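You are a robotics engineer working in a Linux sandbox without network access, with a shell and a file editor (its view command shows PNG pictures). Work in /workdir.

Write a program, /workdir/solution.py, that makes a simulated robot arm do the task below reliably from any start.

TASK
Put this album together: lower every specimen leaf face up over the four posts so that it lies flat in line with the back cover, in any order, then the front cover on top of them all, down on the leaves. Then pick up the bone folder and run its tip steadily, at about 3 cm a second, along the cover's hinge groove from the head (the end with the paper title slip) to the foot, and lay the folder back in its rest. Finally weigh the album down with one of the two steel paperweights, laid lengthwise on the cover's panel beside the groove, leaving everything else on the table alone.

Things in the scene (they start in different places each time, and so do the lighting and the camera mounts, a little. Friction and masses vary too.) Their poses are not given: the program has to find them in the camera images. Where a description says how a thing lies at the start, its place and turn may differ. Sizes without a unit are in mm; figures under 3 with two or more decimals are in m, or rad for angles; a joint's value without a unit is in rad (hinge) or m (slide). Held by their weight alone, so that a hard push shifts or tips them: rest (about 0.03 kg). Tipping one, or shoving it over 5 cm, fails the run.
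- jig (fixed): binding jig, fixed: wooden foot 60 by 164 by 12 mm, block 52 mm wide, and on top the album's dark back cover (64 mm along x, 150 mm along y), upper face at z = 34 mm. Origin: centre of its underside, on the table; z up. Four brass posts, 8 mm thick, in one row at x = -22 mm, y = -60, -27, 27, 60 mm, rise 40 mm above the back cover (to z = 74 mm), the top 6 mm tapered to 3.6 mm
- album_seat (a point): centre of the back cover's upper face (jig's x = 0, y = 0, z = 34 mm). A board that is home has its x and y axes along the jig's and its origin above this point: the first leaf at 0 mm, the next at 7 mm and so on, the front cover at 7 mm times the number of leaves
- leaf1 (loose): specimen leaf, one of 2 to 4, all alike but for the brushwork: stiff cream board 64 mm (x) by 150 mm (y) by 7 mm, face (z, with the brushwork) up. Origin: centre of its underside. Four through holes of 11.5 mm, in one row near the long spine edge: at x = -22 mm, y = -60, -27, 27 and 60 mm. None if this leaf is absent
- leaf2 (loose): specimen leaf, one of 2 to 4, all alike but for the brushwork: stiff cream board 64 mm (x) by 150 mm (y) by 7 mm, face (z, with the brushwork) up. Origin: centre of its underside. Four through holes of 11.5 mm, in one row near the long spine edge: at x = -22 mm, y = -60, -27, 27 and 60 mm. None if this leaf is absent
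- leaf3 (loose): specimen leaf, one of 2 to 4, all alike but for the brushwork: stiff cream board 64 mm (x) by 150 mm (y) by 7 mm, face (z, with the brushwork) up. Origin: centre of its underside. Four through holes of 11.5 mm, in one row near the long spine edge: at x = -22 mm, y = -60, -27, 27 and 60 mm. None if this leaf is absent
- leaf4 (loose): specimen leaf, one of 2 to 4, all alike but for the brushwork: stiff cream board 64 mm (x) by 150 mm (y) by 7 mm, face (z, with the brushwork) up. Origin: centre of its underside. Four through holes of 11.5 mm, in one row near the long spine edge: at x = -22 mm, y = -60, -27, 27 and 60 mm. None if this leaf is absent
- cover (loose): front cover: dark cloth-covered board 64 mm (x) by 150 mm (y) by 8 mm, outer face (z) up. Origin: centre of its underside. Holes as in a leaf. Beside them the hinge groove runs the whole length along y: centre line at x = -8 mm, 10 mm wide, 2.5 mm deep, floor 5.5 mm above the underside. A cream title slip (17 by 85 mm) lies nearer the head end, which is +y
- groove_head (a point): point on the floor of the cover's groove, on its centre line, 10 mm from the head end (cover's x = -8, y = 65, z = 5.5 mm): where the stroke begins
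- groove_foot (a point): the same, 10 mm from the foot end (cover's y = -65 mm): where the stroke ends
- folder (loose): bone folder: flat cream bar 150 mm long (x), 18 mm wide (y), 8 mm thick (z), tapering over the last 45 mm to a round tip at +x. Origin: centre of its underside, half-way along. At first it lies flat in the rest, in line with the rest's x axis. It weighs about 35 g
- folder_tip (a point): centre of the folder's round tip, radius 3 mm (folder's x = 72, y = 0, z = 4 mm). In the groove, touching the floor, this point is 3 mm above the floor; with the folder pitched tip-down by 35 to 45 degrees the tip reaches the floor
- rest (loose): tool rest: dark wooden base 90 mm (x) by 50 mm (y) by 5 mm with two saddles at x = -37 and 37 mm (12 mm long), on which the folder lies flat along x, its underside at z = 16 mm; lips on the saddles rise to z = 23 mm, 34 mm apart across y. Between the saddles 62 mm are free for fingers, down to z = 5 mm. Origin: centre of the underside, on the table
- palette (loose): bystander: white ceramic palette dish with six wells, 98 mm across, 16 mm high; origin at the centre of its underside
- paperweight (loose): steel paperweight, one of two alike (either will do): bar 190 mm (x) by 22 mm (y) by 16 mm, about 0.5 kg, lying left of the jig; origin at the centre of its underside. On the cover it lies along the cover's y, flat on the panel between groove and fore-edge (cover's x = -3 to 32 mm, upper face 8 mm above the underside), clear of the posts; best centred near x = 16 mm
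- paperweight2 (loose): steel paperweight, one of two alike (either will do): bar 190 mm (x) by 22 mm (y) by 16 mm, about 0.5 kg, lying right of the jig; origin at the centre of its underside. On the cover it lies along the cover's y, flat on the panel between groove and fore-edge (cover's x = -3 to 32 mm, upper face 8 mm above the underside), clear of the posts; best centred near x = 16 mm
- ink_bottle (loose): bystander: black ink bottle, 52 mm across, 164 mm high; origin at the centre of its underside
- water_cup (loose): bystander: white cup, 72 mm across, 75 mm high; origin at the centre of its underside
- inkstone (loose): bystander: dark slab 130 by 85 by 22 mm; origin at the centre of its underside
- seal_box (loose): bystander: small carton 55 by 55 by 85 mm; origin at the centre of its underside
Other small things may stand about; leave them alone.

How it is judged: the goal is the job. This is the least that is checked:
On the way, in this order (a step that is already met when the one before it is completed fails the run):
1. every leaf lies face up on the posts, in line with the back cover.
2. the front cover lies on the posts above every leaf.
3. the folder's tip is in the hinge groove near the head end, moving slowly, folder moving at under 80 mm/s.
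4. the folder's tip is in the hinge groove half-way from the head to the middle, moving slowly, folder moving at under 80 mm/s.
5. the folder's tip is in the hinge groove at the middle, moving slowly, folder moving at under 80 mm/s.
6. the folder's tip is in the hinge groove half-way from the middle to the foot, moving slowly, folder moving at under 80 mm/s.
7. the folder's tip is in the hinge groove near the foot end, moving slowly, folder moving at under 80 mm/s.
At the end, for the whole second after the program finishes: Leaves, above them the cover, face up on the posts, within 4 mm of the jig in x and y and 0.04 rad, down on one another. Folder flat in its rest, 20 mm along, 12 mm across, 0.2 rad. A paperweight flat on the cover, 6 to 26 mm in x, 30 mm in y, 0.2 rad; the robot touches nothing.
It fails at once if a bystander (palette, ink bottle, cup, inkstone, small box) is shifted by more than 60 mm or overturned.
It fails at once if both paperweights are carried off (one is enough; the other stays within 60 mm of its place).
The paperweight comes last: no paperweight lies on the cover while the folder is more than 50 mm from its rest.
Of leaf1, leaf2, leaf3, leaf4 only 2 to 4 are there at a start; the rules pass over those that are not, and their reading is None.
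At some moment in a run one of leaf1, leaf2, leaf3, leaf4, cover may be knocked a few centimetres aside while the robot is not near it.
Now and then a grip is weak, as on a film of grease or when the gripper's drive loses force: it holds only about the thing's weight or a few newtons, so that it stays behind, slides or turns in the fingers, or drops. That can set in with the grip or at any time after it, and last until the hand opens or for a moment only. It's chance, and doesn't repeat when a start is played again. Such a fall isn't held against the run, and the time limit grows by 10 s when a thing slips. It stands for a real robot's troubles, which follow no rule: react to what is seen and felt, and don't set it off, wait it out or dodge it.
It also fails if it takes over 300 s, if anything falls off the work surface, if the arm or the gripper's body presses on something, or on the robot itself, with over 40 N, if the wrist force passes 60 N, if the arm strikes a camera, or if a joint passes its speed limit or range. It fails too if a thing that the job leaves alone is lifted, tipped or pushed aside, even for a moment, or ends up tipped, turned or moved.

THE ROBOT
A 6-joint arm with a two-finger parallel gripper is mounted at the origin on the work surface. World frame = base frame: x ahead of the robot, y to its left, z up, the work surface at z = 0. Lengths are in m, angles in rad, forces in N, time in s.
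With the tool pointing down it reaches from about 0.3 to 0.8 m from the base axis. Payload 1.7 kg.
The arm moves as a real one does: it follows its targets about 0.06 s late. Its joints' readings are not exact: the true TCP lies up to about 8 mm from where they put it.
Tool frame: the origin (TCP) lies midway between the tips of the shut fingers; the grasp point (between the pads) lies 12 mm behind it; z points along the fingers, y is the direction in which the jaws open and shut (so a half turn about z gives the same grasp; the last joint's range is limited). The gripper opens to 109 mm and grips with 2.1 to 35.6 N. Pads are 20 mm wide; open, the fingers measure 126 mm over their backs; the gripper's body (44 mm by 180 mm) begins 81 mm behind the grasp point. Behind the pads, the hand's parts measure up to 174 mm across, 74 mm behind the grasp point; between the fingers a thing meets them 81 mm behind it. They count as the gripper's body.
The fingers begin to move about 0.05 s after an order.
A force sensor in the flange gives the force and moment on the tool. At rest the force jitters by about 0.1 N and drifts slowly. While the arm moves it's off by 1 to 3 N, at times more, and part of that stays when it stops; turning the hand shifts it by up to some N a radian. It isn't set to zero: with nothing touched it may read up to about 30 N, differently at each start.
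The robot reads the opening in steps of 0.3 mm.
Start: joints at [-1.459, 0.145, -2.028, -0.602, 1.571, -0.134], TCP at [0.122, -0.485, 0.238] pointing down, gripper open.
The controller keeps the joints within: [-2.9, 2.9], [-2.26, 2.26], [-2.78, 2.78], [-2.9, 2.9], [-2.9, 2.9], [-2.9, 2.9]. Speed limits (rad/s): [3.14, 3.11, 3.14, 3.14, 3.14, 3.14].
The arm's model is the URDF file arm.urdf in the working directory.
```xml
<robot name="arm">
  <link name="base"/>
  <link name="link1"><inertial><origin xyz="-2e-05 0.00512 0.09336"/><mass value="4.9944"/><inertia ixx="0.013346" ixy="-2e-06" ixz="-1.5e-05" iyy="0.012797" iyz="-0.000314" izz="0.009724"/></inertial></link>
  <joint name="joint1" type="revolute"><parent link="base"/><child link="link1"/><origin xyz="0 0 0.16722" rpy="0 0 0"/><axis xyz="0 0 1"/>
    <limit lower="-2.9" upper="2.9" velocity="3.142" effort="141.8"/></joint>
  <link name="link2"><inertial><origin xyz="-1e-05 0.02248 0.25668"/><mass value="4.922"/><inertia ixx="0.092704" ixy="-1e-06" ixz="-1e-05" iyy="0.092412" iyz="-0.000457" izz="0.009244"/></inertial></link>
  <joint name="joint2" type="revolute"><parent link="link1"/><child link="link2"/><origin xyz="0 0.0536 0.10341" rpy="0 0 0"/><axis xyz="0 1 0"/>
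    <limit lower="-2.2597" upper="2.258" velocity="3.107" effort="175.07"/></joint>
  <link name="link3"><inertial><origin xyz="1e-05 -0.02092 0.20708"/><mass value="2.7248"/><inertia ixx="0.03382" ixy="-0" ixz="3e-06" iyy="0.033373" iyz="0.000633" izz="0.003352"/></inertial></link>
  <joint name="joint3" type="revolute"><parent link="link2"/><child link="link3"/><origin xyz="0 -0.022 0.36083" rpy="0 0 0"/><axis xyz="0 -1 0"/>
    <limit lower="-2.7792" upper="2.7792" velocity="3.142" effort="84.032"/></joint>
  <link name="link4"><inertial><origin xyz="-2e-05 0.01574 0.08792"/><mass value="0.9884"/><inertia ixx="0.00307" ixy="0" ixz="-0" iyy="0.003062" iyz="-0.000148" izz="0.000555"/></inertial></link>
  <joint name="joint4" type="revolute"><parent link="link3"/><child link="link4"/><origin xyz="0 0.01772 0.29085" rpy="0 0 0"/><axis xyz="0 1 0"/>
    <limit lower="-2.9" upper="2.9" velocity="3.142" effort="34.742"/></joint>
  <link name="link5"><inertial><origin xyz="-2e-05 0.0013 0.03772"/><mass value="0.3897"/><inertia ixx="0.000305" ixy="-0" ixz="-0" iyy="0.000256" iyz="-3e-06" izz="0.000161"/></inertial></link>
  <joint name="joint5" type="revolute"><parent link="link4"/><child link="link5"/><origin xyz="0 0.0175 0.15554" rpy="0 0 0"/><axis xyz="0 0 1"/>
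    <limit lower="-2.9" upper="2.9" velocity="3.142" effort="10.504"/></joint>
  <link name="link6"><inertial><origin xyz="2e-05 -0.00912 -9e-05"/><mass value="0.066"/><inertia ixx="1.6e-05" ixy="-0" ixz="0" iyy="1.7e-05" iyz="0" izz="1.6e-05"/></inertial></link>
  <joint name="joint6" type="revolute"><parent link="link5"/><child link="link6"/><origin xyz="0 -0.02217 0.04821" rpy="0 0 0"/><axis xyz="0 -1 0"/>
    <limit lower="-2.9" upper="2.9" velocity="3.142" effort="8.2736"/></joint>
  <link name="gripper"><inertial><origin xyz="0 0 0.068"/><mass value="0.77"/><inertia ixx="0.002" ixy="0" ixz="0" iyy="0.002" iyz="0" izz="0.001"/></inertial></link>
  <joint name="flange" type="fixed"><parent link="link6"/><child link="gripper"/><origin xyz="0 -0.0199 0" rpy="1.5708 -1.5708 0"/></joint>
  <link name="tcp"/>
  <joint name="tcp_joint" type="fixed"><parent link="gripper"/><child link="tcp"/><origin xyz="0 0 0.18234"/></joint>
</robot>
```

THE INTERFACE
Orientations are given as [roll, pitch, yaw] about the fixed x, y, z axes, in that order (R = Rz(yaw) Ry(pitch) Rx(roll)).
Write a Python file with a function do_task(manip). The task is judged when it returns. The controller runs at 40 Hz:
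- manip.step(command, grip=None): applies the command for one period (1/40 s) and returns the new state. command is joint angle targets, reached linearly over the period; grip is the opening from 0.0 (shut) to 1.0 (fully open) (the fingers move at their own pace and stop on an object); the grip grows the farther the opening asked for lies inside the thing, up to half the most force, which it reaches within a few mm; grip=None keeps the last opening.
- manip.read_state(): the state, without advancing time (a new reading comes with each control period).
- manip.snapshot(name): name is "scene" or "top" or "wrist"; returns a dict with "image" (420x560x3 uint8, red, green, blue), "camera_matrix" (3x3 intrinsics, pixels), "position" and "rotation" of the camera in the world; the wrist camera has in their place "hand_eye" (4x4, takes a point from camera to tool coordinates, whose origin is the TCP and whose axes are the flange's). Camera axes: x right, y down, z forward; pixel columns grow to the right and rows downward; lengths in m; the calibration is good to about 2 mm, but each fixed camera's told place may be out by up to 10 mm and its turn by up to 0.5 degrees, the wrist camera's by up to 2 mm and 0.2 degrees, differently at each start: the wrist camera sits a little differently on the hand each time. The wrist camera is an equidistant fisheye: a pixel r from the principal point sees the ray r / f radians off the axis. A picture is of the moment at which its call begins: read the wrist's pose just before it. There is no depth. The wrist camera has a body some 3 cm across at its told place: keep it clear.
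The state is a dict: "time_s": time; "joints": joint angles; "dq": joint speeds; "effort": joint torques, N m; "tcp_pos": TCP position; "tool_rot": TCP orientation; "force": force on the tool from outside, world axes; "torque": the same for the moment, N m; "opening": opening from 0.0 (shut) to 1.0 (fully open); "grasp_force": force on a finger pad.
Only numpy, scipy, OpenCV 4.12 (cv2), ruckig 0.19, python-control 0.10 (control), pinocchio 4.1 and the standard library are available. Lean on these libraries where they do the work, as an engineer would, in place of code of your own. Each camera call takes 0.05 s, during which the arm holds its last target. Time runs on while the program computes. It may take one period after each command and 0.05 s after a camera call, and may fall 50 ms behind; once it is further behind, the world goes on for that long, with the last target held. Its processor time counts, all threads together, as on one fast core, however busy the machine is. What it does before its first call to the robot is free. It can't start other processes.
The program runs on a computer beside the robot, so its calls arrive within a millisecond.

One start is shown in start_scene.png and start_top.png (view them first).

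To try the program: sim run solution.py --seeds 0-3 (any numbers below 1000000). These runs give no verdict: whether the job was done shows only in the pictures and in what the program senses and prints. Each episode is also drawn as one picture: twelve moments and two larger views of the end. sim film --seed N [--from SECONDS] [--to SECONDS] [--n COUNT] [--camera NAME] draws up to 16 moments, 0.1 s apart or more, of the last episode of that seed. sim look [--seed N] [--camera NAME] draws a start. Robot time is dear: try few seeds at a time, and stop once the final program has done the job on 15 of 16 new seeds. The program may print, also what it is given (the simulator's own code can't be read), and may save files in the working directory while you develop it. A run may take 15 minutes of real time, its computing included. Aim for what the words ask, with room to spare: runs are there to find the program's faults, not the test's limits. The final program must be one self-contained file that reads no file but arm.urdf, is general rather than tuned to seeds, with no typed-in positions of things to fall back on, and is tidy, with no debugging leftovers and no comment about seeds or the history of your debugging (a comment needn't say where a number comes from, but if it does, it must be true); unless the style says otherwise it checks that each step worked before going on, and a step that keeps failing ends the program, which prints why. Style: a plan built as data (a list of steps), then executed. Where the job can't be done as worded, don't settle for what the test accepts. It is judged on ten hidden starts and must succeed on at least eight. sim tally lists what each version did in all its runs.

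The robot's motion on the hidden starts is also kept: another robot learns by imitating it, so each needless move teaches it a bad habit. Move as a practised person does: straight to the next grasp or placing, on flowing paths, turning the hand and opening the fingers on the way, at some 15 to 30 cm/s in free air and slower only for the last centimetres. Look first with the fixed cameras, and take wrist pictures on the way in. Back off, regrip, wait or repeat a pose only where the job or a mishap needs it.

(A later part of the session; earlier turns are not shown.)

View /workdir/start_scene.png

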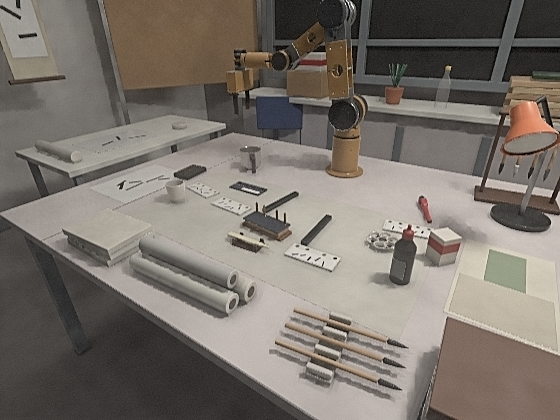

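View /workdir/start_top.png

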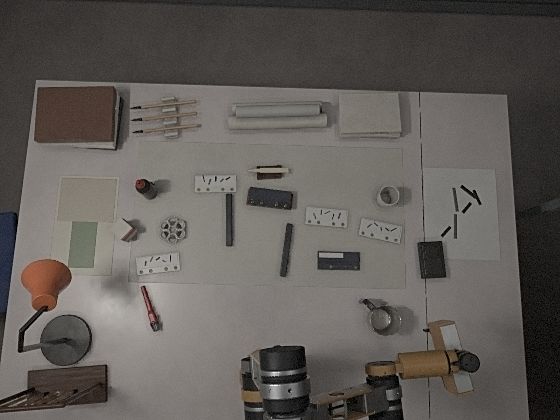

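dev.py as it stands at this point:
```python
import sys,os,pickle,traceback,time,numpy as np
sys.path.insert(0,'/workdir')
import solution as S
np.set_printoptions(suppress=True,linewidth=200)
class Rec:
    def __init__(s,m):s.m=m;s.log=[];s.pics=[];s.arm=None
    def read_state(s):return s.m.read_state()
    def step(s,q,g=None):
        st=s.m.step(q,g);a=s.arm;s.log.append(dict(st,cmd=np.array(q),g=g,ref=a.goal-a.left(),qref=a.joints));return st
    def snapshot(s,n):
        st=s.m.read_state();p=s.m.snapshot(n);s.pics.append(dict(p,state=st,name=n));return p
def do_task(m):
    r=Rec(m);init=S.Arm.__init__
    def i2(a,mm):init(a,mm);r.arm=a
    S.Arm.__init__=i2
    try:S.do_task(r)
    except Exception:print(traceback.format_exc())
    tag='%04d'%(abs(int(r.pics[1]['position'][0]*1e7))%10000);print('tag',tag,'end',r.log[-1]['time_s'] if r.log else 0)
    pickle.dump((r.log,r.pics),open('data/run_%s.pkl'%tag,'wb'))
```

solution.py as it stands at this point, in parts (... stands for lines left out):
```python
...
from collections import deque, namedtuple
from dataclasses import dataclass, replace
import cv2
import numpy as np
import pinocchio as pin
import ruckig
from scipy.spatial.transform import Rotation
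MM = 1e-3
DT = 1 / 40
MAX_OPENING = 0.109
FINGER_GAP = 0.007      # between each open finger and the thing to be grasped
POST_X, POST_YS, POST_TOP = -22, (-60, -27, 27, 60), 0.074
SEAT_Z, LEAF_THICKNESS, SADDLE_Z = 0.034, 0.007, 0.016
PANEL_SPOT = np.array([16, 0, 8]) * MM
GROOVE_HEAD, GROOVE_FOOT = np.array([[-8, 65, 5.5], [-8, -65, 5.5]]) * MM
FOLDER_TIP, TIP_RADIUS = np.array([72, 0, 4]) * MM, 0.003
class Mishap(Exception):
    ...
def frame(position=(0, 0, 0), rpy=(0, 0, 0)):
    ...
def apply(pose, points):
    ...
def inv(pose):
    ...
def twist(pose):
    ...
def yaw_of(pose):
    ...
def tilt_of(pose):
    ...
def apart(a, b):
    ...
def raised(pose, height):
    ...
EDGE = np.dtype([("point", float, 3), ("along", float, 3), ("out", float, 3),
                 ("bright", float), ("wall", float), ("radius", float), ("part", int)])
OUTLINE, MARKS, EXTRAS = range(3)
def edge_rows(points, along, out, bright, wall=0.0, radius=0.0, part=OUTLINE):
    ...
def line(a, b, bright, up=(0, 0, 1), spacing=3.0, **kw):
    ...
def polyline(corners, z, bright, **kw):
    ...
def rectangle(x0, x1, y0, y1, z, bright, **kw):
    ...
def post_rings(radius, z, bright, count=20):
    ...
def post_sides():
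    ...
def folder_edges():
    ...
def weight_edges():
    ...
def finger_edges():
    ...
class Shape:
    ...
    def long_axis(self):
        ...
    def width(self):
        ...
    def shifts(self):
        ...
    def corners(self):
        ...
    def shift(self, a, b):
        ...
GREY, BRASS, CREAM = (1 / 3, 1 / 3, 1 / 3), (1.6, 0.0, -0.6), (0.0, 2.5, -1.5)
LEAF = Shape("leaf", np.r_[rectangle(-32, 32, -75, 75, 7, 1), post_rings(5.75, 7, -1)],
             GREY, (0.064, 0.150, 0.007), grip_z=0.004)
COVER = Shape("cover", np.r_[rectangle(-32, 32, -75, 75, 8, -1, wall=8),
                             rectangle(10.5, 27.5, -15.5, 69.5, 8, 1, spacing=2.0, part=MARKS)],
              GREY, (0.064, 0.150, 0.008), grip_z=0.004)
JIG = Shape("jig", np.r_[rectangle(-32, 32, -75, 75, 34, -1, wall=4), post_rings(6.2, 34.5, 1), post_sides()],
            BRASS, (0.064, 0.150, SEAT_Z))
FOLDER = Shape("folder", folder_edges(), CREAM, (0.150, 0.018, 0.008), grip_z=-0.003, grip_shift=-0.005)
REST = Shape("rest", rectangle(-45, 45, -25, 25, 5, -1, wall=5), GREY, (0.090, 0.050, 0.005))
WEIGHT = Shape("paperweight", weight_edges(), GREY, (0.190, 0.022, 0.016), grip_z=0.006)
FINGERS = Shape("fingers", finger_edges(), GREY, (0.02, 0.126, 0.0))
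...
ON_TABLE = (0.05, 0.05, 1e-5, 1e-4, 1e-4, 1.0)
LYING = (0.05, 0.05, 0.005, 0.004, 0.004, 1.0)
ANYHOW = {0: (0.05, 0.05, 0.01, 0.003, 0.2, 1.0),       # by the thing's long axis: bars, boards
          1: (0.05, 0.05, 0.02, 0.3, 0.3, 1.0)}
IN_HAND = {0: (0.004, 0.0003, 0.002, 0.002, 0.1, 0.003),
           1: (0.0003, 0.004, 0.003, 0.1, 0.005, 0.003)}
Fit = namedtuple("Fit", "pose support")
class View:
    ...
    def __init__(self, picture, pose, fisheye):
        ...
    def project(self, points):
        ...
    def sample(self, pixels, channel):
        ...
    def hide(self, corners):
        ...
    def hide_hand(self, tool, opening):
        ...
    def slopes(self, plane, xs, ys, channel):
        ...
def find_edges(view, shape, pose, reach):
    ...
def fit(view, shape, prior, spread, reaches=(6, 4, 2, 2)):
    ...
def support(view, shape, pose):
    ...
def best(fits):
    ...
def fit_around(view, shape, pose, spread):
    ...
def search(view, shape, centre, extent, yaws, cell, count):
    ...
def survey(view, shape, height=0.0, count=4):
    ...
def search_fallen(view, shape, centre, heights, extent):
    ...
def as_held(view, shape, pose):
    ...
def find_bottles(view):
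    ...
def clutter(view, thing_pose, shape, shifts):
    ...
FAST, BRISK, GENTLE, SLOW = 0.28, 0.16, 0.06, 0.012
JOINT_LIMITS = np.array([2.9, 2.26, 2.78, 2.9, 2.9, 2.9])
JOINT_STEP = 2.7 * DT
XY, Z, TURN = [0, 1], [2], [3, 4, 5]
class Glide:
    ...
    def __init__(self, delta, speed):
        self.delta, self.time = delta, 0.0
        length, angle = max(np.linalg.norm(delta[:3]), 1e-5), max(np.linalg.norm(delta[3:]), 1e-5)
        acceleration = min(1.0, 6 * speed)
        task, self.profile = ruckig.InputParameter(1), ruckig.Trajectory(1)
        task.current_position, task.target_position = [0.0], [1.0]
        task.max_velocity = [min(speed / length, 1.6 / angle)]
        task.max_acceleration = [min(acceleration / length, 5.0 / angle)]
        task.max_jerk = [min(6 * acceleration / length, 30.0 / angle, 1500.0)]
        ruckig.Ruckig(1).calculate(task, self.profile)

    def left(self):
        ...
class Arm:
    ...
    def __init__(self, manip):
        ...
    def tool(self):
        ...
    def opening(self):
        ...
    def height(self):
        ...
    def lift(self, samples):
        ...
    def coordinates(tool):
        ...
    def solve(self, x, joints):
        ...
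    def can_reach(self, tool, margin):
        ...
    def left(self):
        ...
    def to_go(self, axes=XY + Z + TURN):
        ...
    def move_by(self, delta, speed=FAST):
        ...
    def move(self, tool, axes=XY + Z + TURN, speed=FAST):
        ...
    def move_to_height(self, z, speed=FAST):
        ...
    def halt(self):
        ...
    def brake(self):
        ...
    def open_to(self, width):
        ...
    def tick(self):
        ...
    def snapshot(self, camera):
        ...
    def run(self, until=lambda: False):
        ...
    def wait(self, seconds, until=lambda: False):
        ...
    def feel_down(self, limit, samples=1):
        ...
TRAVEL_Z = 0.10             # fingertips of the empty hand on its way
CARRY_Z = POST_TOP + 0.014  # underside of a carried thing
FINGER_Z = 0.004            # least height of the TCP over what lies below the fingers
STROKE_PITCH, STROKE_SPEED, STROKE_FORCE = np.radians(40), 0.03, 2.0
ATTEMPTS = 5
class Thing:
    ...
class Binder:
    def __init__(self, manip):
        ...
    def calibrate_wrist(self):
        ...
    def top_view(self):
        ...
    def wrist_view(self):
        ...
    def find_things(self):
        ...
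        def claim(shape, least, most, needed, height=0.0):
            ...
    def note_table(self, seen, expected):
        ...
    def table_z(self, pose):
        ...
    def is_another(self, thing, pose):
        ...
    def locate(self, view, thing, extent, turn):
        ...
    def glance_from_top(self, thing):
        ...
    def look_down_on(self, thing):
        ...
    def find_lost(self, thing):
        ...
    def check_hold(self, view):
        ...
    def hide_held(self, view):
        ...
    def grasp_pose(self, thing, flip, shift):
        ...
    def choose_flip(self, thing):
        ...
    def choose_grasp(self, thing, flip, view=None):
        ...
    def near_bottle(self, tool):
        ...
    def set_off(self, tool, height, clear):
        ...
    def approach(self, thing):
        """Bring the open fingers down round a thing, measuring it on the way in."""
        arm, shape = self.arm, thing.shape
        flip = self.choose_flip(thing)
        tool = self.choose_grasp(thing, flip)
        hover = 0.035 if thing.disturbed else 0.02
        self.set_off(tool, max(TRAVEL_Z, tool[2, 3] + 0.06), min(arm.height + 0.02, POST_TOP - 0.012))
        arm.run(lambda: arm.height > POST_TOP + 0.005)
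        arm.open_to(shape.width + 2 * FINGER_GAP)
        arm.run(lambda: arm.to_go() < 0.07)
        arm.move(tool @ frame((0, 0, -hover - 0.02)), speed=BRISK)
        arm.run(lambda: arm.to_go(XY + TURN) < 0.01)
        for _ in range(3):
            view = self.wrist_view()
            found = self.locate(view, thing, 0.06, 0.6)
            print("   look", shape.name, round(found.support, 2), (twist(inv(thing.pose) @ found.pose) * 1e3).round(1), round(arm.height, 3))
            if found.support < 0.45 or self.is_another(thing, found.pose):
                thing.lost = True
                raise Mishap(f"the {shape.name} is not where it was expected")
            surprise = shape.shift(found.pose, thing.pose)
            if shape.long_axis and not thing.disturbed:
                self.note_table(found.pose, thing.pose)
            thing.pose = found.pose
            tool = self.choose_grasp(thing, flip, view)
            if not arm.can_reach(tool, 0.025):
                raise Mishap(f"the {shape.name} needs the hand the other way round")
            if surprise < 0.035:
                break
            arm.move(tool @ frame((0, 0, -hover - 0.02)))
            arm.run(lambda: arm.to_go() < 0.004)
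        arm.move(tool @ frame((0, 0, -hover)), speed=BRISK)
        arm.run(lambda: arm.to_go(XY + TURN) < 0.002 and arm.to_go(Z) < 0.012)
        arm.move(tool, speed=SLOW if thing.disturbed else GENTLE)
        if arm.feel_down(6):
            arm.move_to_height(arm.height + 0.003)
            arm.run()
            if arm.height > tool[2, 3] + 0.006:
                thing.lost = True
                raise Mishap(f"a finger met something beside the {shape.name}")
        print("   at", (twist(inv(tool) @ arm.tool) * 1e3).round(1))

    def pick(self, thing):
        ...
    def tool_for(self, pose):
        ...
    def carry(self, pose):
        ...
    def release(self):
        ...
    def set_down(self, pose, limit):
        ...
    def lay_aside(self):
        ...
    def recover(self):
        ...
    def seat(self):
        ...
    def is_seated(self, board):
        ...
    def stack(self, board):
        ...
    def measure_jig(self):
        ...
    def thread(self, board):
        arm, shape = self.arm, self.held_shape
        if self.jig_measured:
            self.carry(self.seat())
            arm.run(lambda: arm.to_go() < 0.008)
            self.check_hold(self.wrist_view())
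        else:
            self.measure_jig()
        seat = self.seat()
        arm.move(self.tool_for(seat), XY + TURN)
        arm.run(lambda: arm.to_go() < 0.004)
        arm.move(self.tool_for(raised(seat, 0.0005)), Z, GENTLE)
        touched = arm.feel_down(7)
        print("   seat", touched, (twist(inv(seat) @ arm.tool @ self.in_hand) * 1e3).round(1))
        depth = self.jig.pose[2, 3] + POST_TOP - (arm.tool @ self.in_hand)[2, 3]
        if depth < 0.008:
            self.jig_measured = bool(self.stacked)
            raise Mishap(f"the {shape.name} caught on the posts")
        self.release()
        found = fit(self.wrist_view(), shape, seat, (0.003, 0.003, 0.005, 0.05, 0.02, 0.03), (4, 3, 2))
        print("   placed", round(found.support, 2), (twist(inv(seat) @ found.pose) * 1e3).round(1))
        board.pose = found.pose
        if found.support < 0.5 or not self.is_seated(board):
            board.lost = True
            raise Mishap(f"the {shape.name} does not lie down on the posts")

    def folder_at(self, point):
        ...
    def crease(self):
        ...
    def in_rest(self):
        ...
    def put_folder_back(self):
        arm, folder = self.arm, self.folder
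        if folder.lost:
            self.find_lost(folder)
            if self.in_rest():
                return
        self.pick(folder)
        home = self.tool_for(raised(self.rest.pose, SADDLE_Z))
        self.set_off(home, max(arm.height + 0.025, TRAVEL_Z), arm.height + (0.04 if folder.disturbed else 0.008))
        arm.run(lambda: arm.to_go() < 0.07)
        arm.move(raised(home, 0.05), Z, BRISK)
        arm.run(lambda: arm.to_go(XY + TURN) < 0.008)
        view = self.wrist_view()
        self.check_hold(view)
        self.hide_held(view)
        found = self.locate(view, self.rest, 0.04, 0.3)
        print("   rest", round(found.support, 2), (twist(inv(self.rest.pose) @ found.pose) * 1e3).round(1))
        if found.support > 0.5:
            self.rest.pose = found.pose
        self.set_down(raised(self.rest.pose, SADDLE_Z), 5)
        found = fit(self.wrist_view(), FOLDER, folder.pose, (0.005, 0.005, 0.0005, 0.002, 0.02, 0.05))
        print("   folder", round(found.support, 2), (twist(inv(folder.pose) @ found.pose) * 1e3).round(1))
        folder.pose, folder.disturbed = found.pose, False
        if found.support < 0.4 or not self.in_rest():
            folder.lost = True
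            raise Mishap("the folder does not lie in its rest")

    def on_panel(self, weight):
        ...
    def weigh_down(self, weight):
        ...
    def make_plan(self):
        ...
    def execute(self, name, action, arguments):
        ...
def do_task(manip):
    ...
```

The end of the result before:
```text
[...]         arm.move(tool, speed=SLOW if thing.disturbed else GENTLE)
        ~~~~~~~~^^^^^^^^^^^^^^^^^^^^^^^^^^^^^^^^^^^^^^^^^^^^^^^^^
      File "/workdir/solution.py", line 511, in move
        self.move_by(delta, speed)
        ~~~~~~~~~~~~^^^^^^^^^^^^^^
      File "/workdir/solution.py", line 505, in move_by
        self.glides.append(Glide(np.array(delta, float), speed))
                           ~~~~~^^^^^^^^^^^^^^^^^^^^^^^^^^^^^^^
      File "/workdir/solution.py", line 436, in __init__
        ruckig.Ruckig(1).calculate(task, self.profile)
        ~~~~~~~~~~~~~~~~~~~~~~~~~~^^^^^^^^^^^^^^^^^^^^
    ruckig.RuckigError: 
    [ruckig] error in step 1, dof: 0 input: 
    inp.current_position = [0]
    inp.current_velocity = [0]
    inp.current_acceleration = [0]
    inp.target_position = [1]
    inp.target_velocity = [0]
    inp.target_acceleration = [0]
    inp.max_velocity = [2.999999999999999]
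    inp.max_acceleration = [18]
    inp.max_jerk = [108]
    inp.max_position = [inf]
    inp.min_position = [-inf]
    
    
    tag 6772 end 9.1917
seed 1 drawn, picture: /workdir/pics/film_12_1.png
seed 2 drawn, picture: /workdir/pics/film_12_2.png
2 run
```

```bash
cd /workdir; sed -i 's/acceleration = min(1.0, 6 \* speed)/acceleration = min(1.0, 5 * speed)/; s/min(6 \* acceleration \/ length, 30.0/min(6.7 * acceleration \/ length, 31.0/; s/arm.to_go() < 0.07)/arm.to_go() < 0.1)/' part2.py
python3 - <<'E'
s=open('/workdir/part2.py').read()
s=s.replace('''does not lie down on the posts")
''','''does not lie down on the posts")
        self.jig.pose = raised(self.jig.pose, 0.7 * (found.pose[2, 3] - seat[2, 3]))
''')
open('/workdir/part2.py','w').write(s)
E
cat part1.py part2.py > solution.py; python3 - <<'E'
import sys;sys.path.insert(0,'/workdir')
from solution import *
r=np.random.default_rng(0);bad=0
for i in range(200000):
    d=r.normal(size=6)*10**r.uniform(-8,0,6)*(r.random(6)<.6)
    if i%3==0:d=np.array([0,0,r.integers(-300,300)*.0005,0,0,0])
    try:Glide(d,[FAST,BRISK,GENTLE,GENTLE/2,SLOW][i%5])
    except Exception as e:bad+=1;print(d,i%5)
print(bad)
E
sim run dev.py --seeds 1-2
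```

```text
0
seed 1: ran (51.61 s, 0.81 s of it while the program computed)
  peaks (forces smoothed over 0.04 s; joint_speed as a share of its limit): {'wrist_N': 9.3, 'joint_speed': 0.67}
  printed:
      0.1 s  stack leaf 1
       look leaf 0.99 [  7.6 -13.3  -5.2   0.4   0.3   5.2] 0.081
       costs [0.   0.02 0.02 0.04 0.04 0.06 0.06]
       at [-0.  -0.   0.1  0.1  0.1  0.1]
       inhand 0.77 [-0.  -0.4  0.2  0.3 -0.1  0.7] 0.0636 17.8
       hold leaf 0.99
       jig 0.66 [-0.5 -0.9 -2.2 -0.2 -0.   8.4]
       seat False [-0.6  0.3  0.   0.7  1.4  0.1]
       placed 0.99 [-0.6  0.4  1.6  0.9  4.  -1. ]
      7.8 s  stack leaf 2
       look leaf 0.98 [-0.6 -5.   1.  -0.9  0.   0.1] 0.084
       costs [0.02 0.04 0.03 0.06 0.04 0.09 0.06]
       at [ 0.   0.   0.2 -0.  -0.3 -0.1]
       inhand 0.76 [-0.1  0.1 -0.1 -0.1  0.1 -0.9] 0.0636 17.8
       hold leaf 0.99
       seat False [ 0.1 -0.   0.7 -0.2 -0.7  0.1]
       placed 0.99 [ 0.1  0.   0.7 12.7 -0.1  0.5]
     14.6 s  stack leaf 3
       look leaf 1.0 [-0.4 -1.7 -0.9  0.2  0.4  7.7] 0.081
       costs [0.   0.02 0.02 0.04 0.04 0.07 0.06]
       at [-0.   0.1  0.3 -0.   0.1  0.1]
       inhand 0.86 [-0.1 -0.2 -0.1  0.2 -0.  -0.5] 0.0636 17.8
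       hold leaf 1.0
       seat False [-0.1  0.   0.3  0.2  0.2  0. ]
       placed 1.0 [-0.1  0.   0.2  5.1 -2.4 -0.1]
     20.0 s  stack the cover
       look cover 0.97 [ 1.6  0.3 -0.6  1.8 -0.6  1.4] 0.081
       costs [0.05 0.05 0.08 0.06 0.11 0.06 0.13]
       at [-0.4 -0.2  0.3  0.1  0.1  0.8]
       inhand 0.99 [ 0.1 -0.2  0.6  0.3 -0.3  0.1] 0.064 17.8
       hold cover 1.0
       seat False [0.  0.  0.4 0.1 0.1 0. ]
       placed 1.0 [ 0.2 -0.1  0.1  1.2 -0.   0.8]
     26.6 s  crease the hinge
       look folder 0.92 [-0.3 -0.6 -2.3 -0.   0.   6.2] 0.083
       at [-0.1  0.1  0.4 -0.   0.2  0.2]
       inhand 0.67 [ 0.3 -0.   0.   0.  -0.   3.3] 0.0178 17.8
       hold folder 0.74
       cover 0.97 [ 1.4 -1.2  0.1  0.2  0.1 -1.2]
       groove True -0.002
       sunk 0.000763305034228702
       hold folder 0.36
       slip? 0.51 [  0.9   0.2   0.3  -0.5 -91.    0.7]
     36.3 s  put the folder back
       hold folder 0.85
       rest 0.83 [-1.4  3.1 -2.3  0.   0.  -0.4]
       set down True -0.0
       folder 0.72 [-0.3 -1.3  0.1  0.   0.4 -0.3]
     38.5 s  weigh the album down
       look paperweight 0.72 [-0.4  0.2 -2.  -0.   0.   8.7] 0.05
       at [-0.1 -0.1  0.7  0.2 -0.6 -0.1]
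       inhand 0.63 [ 0.1  0.1 -0.  -0.   0.  -0.5] 0.0218 17.8
             it slipped from the fingers
     41.7 s  weigh the album down
       lookdown [(np.float64(1.0), array([ 0.619, -0.215, -0.005, -0.003, -0.028,  0.111])), (np.float64(0.83), array([ 0.626, -0.214,  0.002,  0.003,  0.06 ,  0.104])), (np.float64(0.8), array([ 0.626, -0.214,  0.005, -0.001,  0.017,  0.107])), (np.float64(0.8), array([ 0.619, -0.214,  0.005, -0.   , -0.032,  0.111]))]
       look paperweight 1.0 [ 0.3  0.1  1.1  0.2 -9.3  0.6] 0.169
       at [0.  0.  0.  0.  0.  0.1]
       inhand 0.56 [-0.1  0.1 -0.  -0.  -0.  -6.2] 0.0218 17.8
       set down True 0.0023
       weight 0.5 [ 1.2  0.4 -0.  -0.   0.  10.8]
    The album is bound.
    tag 7413 end 50.2583
seed 2: ran (48.31 s, 1.16 s of it while the program computed)
  peaks (forces smoothed over 0.04 s; joint_speed as a share of its limit): {'wrist_N': 12.27, 'joint_speed': 0.39}
  printed:
      0.1 s  stack leaf 1
       look leaf 0.99 [-12.5  -1.7  -6.   -1.   -0.1   8.1] 0.079
       costs [0.   0.03 0.02 0.05 0.04 0.07 0.06]
       at [-0.1 -0.1  0.1  0.1  0.1  0.3]
       inhand 0.68 [ 0.3 -0.8  0.9  0.1 -0.1 -3.3] 0.064 17.8
       hold leaf 0.99
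       jig 0.78 [-1.9 -4.7 -0.3 -0.3  0.   3.4]
       seat True [-0.7  0.1  1.2  0.1  1.2  0. ]
       placed 0.99 [-0.2  0.   1.2 -7.9  4.5 -0. ]
      7.5 s  stack leaf 2
       look leaf 1.0 [-1.  -0.9 -0.2 -0.5  0.8  7.4] 0.076
       costs [0.   0.02 0.02 0.04 0.04 0.06 0.06]
       at [-0.  -0.   0.4  0.3  0.2  0. ]
       inhand 0.69 [ 0.2  0.2  0.7  0.3 -0.2  0.3] 0.064 17.8
       hold leaf 1.0
       seat True [-0.5  0.   0.6  0.1  1.9  0. ]
       placed 1.0 [ 0.1 -0.1  0.5 -7.9  4.  -0.7]
     12.9 s  stack leaf 3
       look leaf 0.99 [-1.8 -1.4 -1.8 -0.3  0.4 -2.4] 0.077
       costs [0.   0.02 0.02 0.04 0.04 0.06 0.06]
       at [-0.2  0.1  0.2 -0.4  0.2  0.3]
       inhand 0.77 [ 0.2  0.   0.7  0.2 -0.2  0.1] 0.064 17.8
       hold leaf 1.0
       seat False [-0.2  0.   0.2  0.1  0.8  0.1]
       placed 1.0 [-0.2 -0.1 -0.2 -6.9  4.4 -0.4]
     19.1 s  stack the cover
       look cover 0.82 [-7.5 -2.1  5.8  0.   0.2 -4. ] 0.082
       costs [0.   0.02 0.02 0.04 0.04 0.06 0.06]
       at [ 0.2  0.1 -0.1 -0.4  0.1 -0.3]
             the fingers missed the cover
     23.2 s  stack the cover
       lookdown [(np.float64(0.87), array([0.496, 0.365, 0.007, 0.065, 0.061, 0.295])), (np.float64(0.72), array([ 0.497,  0.365,  0.006, -0.037,  0.227,  3.426]))]
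       look cover 0.89 [ -0.1   0.5   1.3   6.  -23.3  -0.4] 0.169
       costs [0.   0.02 0.02 0.04 0.04 0.06 0.06]
       at [ 0.1  0.1 -0.1 -0.2  0.3  0. ]
             the fingers missed the cover
     29.1 s  stack the cover
       lookdown [(np.float64(0.91), array([ 0.497,  0.365,  0.006,  0.046, -0.037,  0.283])), (np.float64(0.69), array([ 0.497,  0.365,  0.007, -0.008,  0.308,  3.426])), (np.float64(0.56), array([ 0.488,  0.396,  0.001, -0.088,  0.029,  0.266]))]
       look cover 0.9 [-0.4  0.7  1.9 19.7 44.9  2.3] 0.169
       costs [0.   0.02 0.02 0.04 0.04 0.06 0.06]
       at [ 0.1 -0.   0.  -0.  -0.1 -0.3]
             the fingers missed the cover
     35.1 s  stack the cover
       lookdown [(np.float64(0.9), array([0.496, 0.365, 0.008, 0.069, 0.006, 0.289]))]
       look cover 0.9 [  0.3  -0.6  -1.8 -14.7   4.   -3.7] 0.169
       costs [0.   0.02 0.02 0.04 0.04 0.06 0.06]
       at [ 0.   0.   0.  -0.  -0.  -0.1]
             the fingers missed the cover
     41.0 s  stack the cover
       lookdown [(np.float64(0.89), array([0.496, 0.365, 0.008, 0.059, 0.04 , 0.292])), (np.float64(0.75), array([ 0.497,  0.365,  0.007, -0.042,  0.285,  3.423])), (np.float64(0.58), array([ 0.49 ,  0.396, -0.002, -0.093, -0.17 ,  0.281]))]
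       look cover 0.89 [  0.5  -0.4  -1.9   1.9 -37.   -3.9] 0.169
       costs [0.   0.02 0.02 0.04 0.04 0.06 0.06]
       at [ 0.1 -0.   0.  -0.   0.  -0.1]
             the fingers missed the cover
    Stopped: the step 'stack the cover' failed 5 times.
    tag 6772 end 46.9417
seed 1 drawn, picture: /workdir/pics/film_14_1.png
seed 2 drawn, picture: /workdir/pics/film_14_2.png
2 run
```

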